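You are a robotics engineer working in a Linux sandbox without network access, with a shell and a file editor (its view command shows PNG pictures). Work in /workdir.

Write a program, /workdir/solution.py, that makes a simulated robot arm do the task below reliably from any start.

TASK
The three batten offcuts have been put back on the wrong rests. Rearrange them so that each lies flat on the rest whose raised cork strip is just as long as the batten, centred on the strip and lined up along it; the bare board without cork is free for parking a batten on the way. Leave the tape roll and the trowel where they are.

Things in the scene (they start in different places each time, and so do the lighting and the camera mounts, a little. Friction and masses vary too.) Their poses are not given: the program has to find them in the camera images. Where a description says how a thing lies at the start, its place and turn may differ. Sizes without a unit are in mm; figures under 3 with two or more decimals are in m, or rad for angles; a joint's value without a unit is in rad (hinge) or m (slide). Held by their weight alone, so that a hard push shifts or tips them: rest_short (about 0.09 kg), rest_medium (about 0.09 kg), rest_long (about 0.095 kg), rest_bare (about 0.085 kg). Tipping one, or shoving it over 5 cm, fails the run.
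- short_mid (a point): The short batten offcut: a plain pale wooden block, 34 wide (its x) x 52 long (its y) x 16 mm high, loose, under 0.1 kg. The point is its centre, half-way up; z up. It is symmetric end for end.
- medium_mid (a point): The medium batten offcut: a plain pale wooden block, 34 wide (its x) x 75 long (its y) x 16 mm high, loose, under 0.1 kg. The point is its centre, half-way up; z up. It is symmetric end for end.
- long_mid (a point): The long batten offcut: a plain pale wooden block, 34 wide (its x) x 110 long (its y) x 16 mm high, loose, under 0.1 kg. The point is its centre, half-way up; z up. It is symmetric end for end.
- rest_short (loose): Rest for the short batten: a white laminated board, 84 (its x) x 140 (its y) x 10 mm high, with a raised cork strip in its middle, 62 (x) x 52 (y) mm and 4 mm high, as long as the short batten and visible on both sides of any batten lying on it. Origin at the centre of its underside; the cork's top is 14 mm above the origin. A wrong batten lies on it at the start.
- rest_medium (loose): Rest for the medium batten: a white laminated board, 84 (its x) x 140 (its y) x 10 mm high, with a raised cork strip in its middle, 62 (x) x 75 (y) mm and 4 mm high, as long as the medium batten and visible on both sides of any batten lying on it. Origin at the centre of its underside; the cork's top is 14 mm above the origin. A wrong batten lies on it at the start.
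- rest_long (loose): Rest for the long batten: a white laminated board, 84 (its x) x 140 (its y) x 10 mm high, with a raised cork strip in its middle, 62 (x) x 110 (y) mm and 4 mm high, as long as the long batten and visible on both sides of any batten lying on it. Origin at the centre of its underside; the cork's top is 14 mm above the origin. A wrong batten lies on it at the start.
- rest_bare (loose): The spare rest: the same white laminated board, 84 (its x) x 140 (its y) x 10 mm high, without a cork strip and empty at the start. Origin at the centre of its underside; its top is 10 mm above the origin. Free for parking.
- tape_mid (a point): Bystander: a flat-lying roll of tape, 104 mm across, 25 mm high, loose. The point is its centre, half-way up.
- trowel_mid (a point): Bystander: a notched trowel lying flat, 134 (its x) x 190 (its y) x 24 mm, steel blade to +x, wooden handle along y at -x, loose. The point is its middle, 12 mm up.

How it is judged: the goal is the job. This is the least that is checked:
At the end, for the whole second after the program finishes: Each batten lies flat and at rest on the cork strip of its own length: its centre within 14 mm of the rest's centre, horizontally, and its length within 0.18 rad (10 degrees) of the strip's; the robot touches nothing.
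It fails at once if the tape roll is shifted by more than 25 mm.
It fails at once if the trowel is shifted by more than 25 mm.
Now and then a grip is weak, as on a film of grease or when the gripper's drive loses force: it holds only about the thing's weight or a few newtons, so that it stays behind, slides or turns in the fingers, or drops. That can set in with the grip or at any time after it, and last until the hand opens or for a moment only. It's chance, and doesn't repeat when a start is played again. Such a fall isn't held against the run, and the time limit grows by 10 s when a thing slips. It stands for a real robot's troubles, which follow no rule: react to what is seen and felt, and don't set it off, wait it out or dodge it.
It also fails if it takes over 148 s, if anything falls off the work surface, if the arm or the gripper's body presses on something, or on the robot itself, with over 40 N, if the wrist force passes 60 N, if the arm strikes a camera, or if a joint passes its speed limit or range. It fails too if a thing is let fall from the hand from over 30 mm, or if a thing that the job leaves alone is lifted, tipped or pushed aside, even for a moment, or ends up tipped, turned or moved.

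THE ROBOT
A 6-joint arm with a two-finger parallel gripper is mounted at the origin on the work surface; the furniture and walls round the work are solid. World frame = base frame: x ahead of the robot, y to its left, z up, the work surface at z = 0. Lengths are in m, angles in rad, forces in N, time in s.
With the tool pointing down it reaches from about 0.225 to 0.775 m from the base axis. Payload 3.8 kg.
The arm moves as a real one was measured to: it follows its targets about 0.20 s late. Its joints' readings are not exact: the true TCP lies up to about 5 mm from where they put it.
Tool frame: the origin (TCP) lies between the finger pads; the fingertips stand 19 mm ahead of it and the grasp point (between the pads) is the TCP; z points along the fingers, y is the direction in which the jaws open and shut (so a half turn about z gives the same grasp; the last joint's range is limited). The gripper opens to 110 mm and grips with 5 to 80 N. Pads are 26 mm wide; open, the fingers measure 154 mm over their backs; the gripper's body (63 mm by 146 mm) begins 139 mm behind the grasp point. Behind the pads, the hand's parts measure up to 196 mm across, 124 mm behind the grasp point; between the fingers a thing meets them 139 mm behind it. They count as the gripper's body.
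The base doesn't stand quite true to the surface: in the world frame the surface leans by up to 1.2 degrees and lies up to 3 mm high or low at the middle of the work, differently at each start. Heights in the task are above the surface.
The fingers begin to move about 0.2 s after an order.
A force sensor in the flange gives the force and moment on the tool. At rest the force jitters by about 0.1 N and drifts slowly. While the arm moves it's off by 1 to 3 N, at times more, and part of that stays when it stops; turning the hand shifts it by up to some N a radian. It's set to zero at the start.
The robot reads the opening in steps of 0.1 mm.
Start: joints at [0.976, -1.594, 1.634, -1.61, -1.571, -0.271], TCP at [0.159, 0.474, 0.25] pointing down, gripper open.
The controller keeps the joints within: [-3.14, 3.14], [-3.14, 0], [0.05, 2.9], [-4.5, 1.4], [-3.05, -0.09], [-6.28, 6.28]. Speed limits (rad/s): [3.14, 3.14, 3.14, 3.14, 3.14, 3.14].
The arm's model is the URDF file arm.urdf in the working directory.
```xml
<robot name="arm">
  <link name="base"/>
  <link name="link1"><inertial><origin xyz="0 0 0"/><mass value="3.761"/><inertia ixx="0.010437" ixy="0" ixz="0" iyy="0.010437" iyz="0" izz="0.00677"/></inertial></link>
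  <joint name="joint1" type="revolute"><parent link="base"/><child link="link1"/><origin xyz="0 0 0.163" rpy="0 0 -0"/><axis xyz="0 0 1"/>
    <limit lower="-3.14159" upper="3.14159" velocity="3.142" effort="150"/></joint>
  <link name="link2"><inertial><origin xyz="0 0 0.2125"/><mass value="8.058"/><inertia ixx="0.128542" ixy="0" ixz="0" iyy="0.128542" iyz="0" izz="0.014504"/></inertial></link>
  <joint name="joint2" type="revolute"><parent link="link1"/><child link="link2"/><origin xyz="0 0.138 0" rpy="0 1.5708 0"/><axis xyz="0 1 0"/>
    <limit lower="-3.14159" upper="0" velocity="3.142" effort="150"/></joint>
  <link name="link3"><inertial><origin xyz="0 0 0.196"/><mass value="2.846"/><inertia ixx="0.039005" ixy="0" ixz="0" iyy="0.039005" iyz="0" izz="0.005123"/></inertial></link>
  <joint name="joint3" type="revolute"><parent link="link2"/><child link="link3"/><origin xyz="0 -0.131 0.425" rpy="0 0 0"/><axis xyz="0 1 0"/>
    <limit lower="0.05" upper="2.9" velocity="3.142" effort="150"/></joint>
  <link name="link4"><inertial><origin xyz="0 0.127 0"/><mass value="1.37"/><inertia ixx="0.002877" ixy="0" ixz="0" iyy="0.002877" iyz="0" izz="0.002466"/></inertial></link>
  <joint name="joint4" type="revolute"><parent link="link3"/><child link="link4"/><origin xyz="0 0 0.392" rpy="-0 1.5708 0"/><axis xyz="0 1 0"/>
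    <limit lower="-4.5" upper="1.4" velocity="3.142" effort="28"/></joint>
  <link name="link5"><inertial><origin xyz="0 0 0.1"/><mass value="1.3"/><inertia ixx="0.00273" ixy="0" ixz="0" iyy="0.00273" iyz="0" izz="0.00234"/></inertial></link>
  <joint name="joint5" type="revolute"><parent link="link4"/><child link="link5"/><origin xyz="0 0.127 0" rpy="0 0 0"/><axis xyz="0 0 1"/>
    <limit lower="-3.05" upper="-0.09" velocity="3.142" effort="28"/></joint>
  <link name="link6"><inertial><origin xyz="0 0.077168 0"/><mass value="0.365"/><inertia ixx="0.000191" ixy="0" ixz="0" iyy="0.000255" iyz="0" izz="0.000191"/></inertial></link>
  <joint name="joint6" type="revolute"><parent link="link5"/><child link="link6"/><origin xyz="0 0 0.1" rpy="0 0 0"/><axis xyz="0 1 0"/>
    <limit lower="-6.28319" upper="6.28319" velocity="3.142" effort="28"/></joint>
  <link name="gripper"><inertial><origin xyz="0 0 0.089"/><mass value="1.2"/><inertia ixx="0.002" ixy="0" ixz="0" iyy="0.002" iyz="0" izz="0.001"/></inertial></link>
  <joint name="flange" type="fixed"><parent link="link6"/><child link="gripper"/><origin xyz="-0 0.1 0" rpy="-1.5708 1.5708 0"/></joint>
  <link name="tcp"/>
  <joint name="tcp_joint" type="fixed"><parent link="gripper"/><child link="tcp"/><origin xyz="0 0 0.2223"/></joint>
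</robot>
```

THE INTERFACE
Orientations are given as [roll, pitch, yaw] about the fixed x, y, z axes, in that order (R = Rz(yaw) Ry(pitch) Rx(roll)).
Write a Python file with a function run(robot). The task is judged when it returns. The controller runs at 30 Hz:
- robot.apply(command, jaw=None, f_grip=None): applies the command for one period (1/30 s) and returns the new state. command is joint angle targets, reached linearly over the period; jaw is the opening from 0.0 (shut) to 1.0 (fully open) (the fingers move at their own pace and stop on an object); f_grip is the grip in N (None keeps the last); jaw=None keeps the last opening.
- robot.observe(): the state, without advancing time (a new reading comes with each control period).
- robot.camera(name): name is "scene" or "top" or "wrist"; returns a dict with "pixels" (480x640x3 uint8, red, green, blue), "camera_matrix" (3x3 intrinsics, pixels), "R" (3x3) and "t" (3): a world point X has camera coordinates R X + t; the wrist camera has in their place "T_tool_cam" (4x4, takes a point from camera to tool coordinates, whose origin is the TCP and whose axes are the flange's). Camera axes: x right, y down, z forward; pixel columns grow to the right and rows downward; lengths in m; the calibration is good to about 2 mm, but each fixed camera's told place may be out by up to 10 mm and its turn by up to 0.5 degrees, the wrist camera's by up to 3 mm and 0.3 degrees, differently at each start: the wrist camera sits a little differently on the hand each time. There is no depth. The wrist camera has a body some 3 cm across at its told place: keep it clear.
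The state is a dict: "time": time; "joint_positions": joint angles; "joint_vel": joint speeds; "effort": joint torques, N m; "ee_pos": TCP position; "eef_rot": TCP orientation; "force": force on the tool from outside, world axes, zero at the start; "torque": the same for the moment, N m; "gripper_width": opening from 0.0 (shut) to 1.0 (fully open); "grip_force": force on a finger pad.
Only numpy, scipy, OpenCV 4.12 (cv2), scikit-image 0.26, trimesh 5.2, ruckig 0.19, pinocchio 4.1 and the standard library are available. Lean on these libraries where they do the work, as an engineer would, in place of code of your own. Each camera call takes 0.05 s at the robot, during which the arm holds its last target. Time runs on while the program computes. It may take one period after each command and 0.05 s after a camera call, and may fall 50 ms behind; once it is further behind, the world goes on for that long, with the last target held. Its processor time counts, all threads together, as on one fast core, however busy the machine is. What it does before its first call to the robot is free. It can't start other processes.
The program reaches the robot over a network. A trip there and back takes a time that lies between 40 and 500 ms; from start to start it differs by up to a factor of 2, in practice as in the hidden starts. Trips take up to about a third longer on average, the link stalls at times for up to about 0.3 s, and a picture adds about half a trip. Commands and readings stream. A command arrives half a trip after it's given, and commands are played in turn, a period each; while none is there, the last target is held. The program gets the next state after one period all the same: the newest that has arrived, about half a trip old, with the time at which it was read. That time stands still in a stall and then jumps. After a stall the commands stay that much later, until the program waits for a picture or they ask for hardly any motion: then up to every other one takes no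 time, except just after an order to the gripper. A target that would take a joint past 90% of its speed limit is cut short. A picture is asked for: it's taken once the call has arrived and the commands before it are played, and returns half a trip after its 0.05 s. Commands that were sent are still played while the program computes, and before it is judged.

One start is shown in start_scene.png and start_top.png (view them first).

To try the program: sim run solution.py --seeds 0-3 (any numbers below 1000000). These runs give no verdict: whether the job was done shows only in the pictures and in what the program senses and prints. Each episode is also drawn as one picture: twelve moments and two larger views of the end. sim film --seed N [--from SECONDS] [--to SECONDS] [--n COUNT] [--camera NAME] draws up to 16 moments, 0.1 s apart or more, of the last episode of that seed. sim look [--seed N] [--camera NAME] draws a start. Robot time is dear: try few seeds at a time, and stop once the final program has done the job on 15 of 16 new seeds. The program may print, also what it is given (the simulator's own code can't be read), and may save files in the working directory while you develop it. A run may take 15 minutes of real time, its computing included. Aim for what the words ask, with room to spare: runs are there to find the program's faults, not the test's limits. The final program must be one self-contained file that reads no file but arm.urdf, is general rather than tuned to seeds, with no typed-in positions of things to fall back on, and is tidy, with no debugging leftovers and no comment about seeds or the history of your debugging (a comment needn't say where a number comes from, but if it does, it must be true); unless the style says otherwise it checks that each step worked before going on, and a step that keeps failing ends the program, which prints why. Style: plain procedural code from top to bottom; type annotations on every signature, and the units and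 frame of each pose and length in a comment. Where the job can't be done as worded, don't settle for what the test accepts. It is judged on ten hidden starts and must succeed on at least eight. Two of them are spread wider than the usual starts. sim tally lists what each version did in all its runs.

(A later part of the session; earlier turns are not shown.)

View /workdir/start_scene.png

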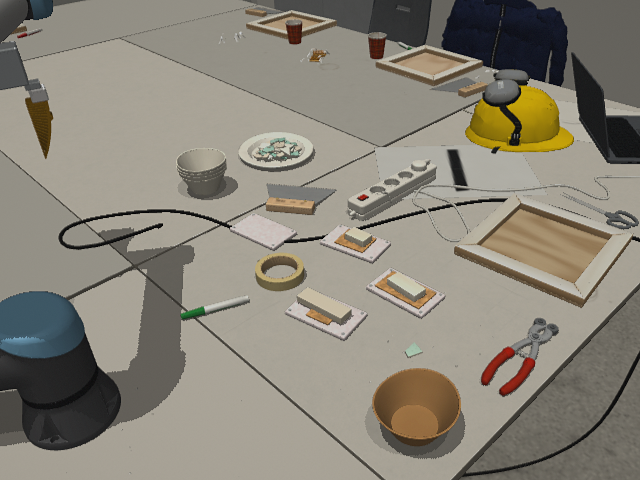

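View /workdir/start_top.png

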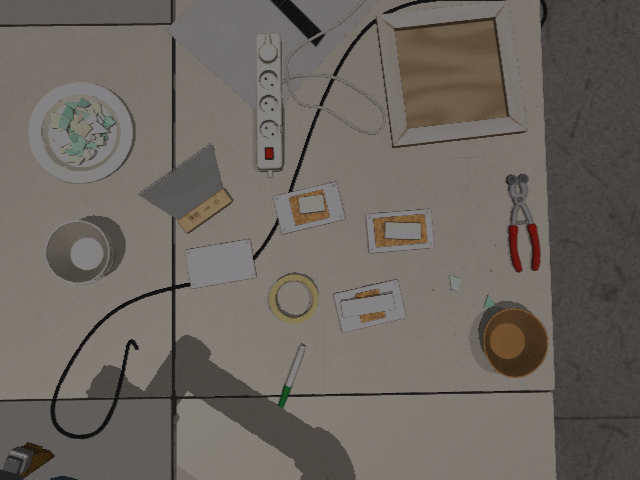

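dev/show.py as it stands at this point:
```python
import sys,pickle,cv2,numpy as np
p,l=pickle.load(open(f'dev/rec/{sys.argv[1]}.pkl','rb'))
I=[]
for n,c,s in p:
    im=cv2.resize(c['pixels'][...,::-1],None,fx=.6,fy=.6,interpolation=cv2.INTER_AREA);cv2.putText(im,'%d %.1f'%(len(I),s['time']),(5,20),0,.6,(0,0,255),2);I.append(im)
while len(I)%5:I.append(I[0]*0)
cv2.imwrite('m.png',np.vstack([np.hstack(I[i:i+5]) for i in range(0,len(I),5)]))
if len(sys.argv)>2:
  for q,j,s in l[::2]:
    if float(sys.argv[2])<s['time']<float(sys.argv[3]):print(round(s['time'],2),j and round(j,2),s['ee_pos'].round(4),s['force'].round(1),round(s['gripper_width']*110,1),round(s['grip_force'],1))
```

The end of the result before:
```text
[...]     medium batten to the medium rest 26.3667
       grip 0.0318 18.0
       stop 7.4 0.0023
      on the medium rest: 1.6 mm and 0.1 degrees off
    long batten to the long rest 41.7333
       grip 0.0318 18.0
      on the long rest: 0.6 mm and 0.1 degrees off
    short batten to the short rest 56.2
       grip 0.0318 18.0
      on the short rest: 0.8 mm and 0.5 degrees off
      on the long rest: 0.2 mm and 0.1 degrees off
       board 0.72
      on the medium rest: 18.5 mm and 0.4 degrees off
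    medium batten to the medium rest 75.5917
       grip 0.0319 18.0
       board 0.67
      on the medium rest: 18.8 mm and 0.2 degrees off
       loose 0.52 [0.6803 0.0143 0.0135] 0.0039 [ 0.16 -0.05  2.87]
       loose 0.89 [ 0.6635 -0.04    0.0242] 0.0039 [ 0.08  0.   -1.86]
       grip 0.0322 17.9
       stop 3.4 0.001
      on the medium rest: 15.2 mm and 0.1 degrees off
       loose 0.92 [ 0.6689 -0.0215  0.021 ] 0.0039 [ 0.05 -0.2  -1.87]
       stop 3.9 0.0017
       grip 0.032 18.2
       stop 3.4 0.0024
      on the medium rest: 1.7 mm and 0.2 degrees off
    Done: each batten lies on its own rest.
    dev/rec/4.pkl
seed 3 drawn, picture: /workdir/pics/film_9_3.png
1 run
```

```bash
cd /workdir; python dev/show.py 2 31 50 | awk 'NR%2==0'; cp m.png m2.png; python dev/show.py 4
```

View /workdir/m2.png

View /workdir/m.png

```text
31.13 None [0.466  0.1922 0.046 ] [-0.9  0.9  0.8] 50.0 0.0
31.27 None [0.466  0.1922 0.0444] [-0.9  0.6  0.8] 50.0 0.0
31.41 None [0.466  0.1922 0.0428] [-0.6  0.4  1.2] 50.0 0.0
31.53 None [0.466  0.1922 0.0413] [-0.7  0.2  1.4] 50.0 0.0
31.66 None [0.466  0.1922 0.0398] [-1.2  0.4  0.6] 50.0 0.0
31.8 None [0.466  0.1922 0.0381] [-1.   0.7  1.2] 50.0 0.0
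31.94 None [0.466  0.1922 0.0364] [-0.7  0.1  1.2] 50.0 0.0
32.07 None [0.466  0.1922 0.0349] [-0.6  0.7  0.9] 50.0 0.0
32.19 None [0.466  0.1922 0.0341] [-0.3  0.5  1. ] 50.0 0.0
32.33 0.0 [0.466  0.1922 0.0337] [-0.4  0.4  0.8] 50.0 0.0
32.47 0.0 [0.466  0.1922 0.0337] [-0.5  0.6  0.6] 50.0 0.0
32.6 0.0 [0.466  0.1922 0.0336] [-0.7  0.6  0.6] 50.0 0.0
32.73 0.0 [0.466  0.1922 0.0336] [-0.4  0.4  0.7] 31.8 18.0
32.87 0.0 [0.466  0.1922 0.0336] [-0.5  0.5  0.7] 31.9 13.1
33.0 None [0.466  0.1922 0.0336] [-0.3  0.5  0.5] 33.5 2.2
33.14 None [0.466  0.1922 0.0336] [-0.5  0.6  0.6] 33.5 2.2
33.27 None [0.4659 0.1921 0.0341] [-0.5  0.5  0.4] 33.5 2.2
33.4 None [0.4659 0.1921 0.0383] [-1.   1.3 -0. ] 33.4 2.2
33.53 None [0.466  0.1922 0.0476] [-0.9  0.2  0.4] 21.4 0.0
33.67 0.45 [0.4662 0.1922 0.0578] [-0.9 -0.1  1. ] 1.3 0.0
33.8 0.45 [0.4662 0.1922 0.0634] [-1.2 -0.1  0.2] 0.5 0.0
33.93 0.45 [0.4661 0.1921 0.0652] [-0.8 -0.4 -0.3] 1.0 0.0
34.07 0.45 [0.466  0.1921 0.0657] [-0.8 -0.5  0.2] 39.7 0.0
34.2 None [0.466  0.1921 0.0658] [-0.7 -0.4  0.3] 49.3 0.0
34.34 None [0.466  0.1921 0.0659] [-1.  -0.3  0.3] 50.0 0.0
34.47 None [0.4659 0.1921 0.066 ] [-0.9 -0.3  0.1] 50.0 0.0
34.6 None [0.4659 0.1921 0.0683] [-1.   0.2  0.8] 50.0 0.0
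34.73 None [0.466  0.1921 0.0728] [-0.5 -0.3  0.2] 50.0 0.0
34.88 None [0.466  0.1921 0.0756] [-0.4  0.2  0.1] 50.0 0.0
35.0 None [0.4659 0.1921 0.078 ] [-0.9  0.6  0.1] 50.0 0.0
35.13 None [0.466  0.1921 0.0843] [-1.4  0.3  0.3] 50.0 0.0
35.27 1.0 [0.4661 0.1921 0.0918] [-1.6  0.1  0.6] 50.0 0.0
35.4 1.0 [0.4661 0.1921 0.0951] [-1.2  0.6  0.8] 50.0 0.0
35.53 1.0 [0.466  0.1917 0.0966] [-0.5  1.   0.4] 50.6 0.0
35.67 1.0 [0.4657 0.1884 0.1002] [-0.5 -0.   0.2] 92.0 0.0
35.8 None [0.4653 0.1816 0.1072] [-0.8  0.6  0.1] 109.0 0.0
35.93 None [0.465  0.1757 0.1132] [-1.5  0.2  1. ] 110.0 0.0
36.07 None [0.4648 0.1732 0.1157] [-0.8  0.8  0. ] 110.0 0.0
36.2 None [0.4646 0.1725 0.1164] [-1.2  0.8  0.3] 110.0 0.0
36.67 1.0 [0.4646 0.1722 0.1166] [-1.1  0.3  0.8] 110.0 0.0
36.8 1.0 [0.4646 0.1722 0.1166] [-1.4  0.5  0.8] 110.0 0.0
36.93 1.0 [0.4647 0.1724 0.1166] [-1.3  0.3  0.5] 110.0 0.0
37.07 1.0 [0.4665 0.1749 0.1157] [-1.3 -0.4  1. ] 110.0 0.0
37.2 1.0 [0.4726 0.1835 0.113 ] [-1.6 -0.   0.4] 110.0 0.0
37.33 1.0 [0.4829 0.1982 0.1081] [-1.6  0.1  1.1] 110.0 0.0
37.47 1.0 [0.4937 0.214  0.1027] [-0.7  0.4  0.7] 110.0 0.0
37.6 None [0.501  0.2249 0.0989] [0.5 0.1 0.4] 110.0 0.0
37.73 None [0.5041 0.2295 0.0973] [-0.5  0.1  0.4] 110.0 0.0
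37.87 None [0.505  0.2309 0.0968] [-0.7 -0.5  0.8] 110.0 0.0
38.0 1.0 [0.5053 0.2313 0.0967] [-0.4 -0.7  1. ] 110.0 0.0
38.52 0.45 [0.5054 0.2314 0.0966] [-0.5 -0.7  1. ] 110.0 0.0
38.66 0.45 [0.5054 0.2314 0.0966] [-0.3 -0.7  1.1] 110.0 0.0
38.79 0.45 [0.5039 0.23   0.0955] [-0.1  0.2  1.1] 90.2 0.0
38.92 0.45 [0.4986 0.2244 0.0915] [0.1 0.7 0.5] 53.7 0.0
39.06 0.45 [0.4885 0.2141 0.084 ] [-0.1  0.4  1. ] 50.3 0.0
39.2 None [0.4769 0.2025 0.0754] [-0.8  0.1  0.4] 50.1 0.0
39.33 None [0.4705 0.1961 0.0707] [-1.5  0.  -0.3] 50.0 0.0
39.46 None [0.4678 0.1934 0.0688] [-1.2  0.1  0.5] 50.0 0.0
39.59 None [0.467  0.1927 0.0681] [-0.4  0.8  0.6] 50.0 0.0
39.73 None [0.4668 0.1925 0.068 ] [-0.6  0.4  0.7] 50.0 0.0
39.86 None [0.4667 0.1924 0.0679] [-0.5  0.6  0.8] 50.0 0.0
39.99 None [0.4667 0.1924 0.0679] [-0.4  0.6  0.8] 50.0 0.0
40.12 None [0.4667 0.1924 0.0675] [-0.4  0.3  1. ] 50.0 0.0
40.26 None [0.4667 0.1924 0.0662] [-0.5  0.5  0.5] 50.0 0.0
40.39 None [0.4667 0.1924 0.0647] [-0.5 -0.2  0.5] 50.0 0.0
40.52 None [0.4667 0.1924 0.0631] [-1.1 -0.   0.6] 50.0 0.0
40.66 None [0.4667 0.1924 0.0615] [-1.   0.1  0.9] 50.0 0.0
40.79 None [0.4667 0.1924 0.0599] [-0.5 -0.2  0.9] 50.0 0.0
40.92 None [0.4667 0.1924 0.0583] [-0.   0.   1.3] 50.0 0.0
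41.06 None [0.4667 0.1924 0.0567] [-0.3 -0.2  0.3] 50.0 0.0
41.16 None [0.4667 0.1924 0.0555] [-0.5  0.3  0.7] 50.0 0.0
41.33 None [0.4667 0.1924 0.0535] [-0.3 -0.   1. ] 50.0 0.0
41.45 None [0.4667 0.1924 0.0523] [-0.7  0.4  0.9] 50.0 0.0
41.59 None [0.4667 0.1924 0.0508] [-0.6  0.5  1.4] 50.0 0.0
41.73 None [0.4667 0.1924 0.0492] [-0.6  0.4  0.7] 50.0 0.0
41.87 None [0.4667 0.1924 0.0475] [-0.7  0.3  0.8] 50.0 0.0
41.99 None [0.4667 0.1924 0.046 ] [-0.8  0.5  0.8] 50.0 0.0
42.12 None [0.4667 0.1924 0.0444] [-1.3  0.1  0.5] 50.0 0.0
42.26 None [0.4667 0.1924 0.0428] [-1.1  0.   0.9] 50.0 0.0
42.39 None [0.4667 0.1924 0.0412] [-0.6  0.   1.3] 50.0 0.0
42.52 None [0.4667 0.1924 0.0397] [-0.7  0.5  0.7] 50.0 0.0
42.66 None [0.4667 0.1924 0.038 ] [-1.1  1.   1.1] 50.0 0.0
42.76 None [0.4667 0.1924 0.0369] [-1.   0.3  1. ] 50.0 0.0
42.92 None [0.4667 0.1924 0.0361] [-0.8  0.3  1.3] 50.0 0.0
43.07 0.0 [0.4667 0.1924 0.036 ] [-0.9  0.6  1.2] 50.0 0.0
43.18 0.0 [0.4667 0.1924 0.0359] [-0.6  0.3  0.9] 50.0 0.0
43.33 0.0 [0.4667 0.1924 0.0359] [-0.9  0.4  1.2] 43.2 0.0
43.46 0.0 [0.4667 0.1924 0.0359] [-0.9  0.3  1.4] 31.4 18.0
43.59 0.0 [0.4667 0.1924 0.0359] [-1.1  0.5  1.1] 31.4 18.0
43.73 None [0.4667 0.1924 0.0359] [-1.1  0.3  1.3] 31.4 18.0
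43.85 None [0.4667 0.1924 0.0359] [-0.9  0.4  0.4] 31.4 18.0
43.99 None [0.4666 0.1924 0.0378] [-1.   1.2 -0.9] 31.4 18.0
44.12 None [0.4666 0.1924 0.045 ] [-0.6  0.5 -0.7] 31.4 18.0
44.26 None [0.4668 0.1924 0.0554] [-0.4 -0.3  0.5] 31.4 18.0
44.39 None [0.4668 0.1924 0.0624] [-1.4  0.5  0. ] 31.4 18.0
44.52 None [0.4668 0.192  0.0648] [-0.9  0.5  0.2] 31.4 18.0
44.66 None [0.4671 0.1869 0.0656] [-0.5  0.9  0.8] 31.4 18.0
44.79 None [0.4678 0.1727 0.0658] [-0.6  1.5 -0.2] 31.4 18.0
44.93 None [0.4684 0.1482 0.0659] [-0.7  0.5 -0.6] 33.2 3.8
45.06 None [0.4679 0.1229 0.0659] [-0.3  0.4 -1.2] 29.9 18.0
45.2 None [0.4661 0.0931 0.0659] [-0.   0.6 -0.8] 29.9 18.0
45.33 None [0.4632 0.0667 0.0659] [-0.4 -0.5 -0.4] 29.9 18.0
45.46 None [0.4588 0.0386 0.0659] [-0.4 -0.3  1.3] 29.9 18.0
45.59 None [0.4531 0.0107 0.0659] [0.3 1.2 0.2] 29.9 18.0
45.73 None [ 0.4465 -0.0154  0.0659] [ 0.5 -0.2 -0.5] 29.9 18.0
45.87 None [ 0.4406 -0.0355  0.0659] [-0.2 -0.5  0.8] 29.9 18.0
45.99 None [ 0.4377 -0.0444  0.0659] [ 0.  -0.4 -0.1] 29.9 18.0
46.12 None [ 0.4366 -0.0477  0.0654] [0.2 0.1 0.9] 29.9 18.0
46.26 None [ 0.4363 -0.0487  0.0611] [-0.3  0.2  0.1] 29.9 18.0
46.39 None [ 0.4362 -0.0489  0.0531] [-0.6  1.1  0. ] 29.9 18.0
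46.52 None [ 0.4361 -0.0489  0.0471] [ 0.2  0.1 -0.4] 29.9 18.0
46.66 None [ 0.436  -0.0489  0.0448] [-0.5  0.1  0.3] 29.9 18.0
46.79 None [ 0.4361 -0.049   0.0441] [-0.3 -0.2  0. ] 29.9 18.0
46.92 None [ 0.4361 -0.049   0.0439] [-0.5 -0.   0.3] 29.9 18.0
47.06 None [ 0.4361 -0.049   0.0439] [-0.6  0.   0.1] 29.9 18.0
47.19 None [ 0.4361 -0.049   0.0436] [-0.7 -0.2  0.1] 29.9 18.0
47.33 None [ 0.4361 -0.049   0.0425] [-0.7 -0.2  0.4] 29.9 18.0
47.46 None [ 0.4361 -0.049   0.041 ] [-0.6 -0.1  0.3] 29.9 18.0
47.59 None [ 0.4361 -0.049   0.0395] [-0.8  0.   0.4] 29.9 18.0
47.73 None [ 0.4361 -0.049   0.0379] [ 0.3 -0.   0.3] 29.9 18.0
47.86 None [ 0.4364 -0.0491  0.0367] [-3.6  1.4 15.7] 30.2 18.0
47.99 None [ 0.4369 -0.0494  0.0359] [-5.5  2.8 28.4] 30.5 18.1
48.12 None [ 0.4372 -0.0495  0.0356] [-6.1  2.7 30.1] 30.6 18.1
48.26 None [ 0.4369 -0.0493  0.0367] [ 1.9 -0.5  5.1] 30.2 18.0
48.39 None [ 0.4362 -0.049   0.0375] [ 0.2  0.  -0.5] 30.1 18.0
48.52 None [ 0.4362 -0.049   0.038 ] [-0.2 -0.4 -0.5] 30.1 18.0
48.67 0.45 [ 0.4361 -0.049   0.0381] [-0.2 -0.1 -0.1] 30.1 18.0
48.79 0.45 [ 0.4361 -0.049   0.0382] [-0.3  0.  -0.3] 30.1 18.0
48.92 0.45 [ 0.4361 -0.049   0.0382] [-0.4 -0.5 -0.3] 30.7 11.5
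49.06 0.45 [ 0.4362 -0.049   0.0382] [-0.4 -0.  -0. ] 48.4 0.0
49.19 None [ 0.4362 -0.049   0.0382] [-0.2 -0.2  0.2] 49.9 0.0
49.33 None [ 0.4362 -0.049   0.0382] [-0.  -0.2 -0. ] 50.0 0.0
49.46 None [ 0.4361 -0.049   0.0392] [-0.2  0.1 -0.5] 50.0 0.0
49.59 None [ 0.436  -0.049   0.0451] [-0.8 -0.5 -0.5] 50.0 0.0
49.73 None [ 0.4362 -0.0491  0.0563] [-0.8 -0.   0.1] 50.0 0.0
49.86 1.0 [ 0.4364 -0.0491  0.0663] [ 0.  -0.3  0.5] 50.0 0.0
49.99 1.0 [ 0.4363 -0.0491  0.071 ] [-0.3  0.4  0.9] 50.0 0.0
```

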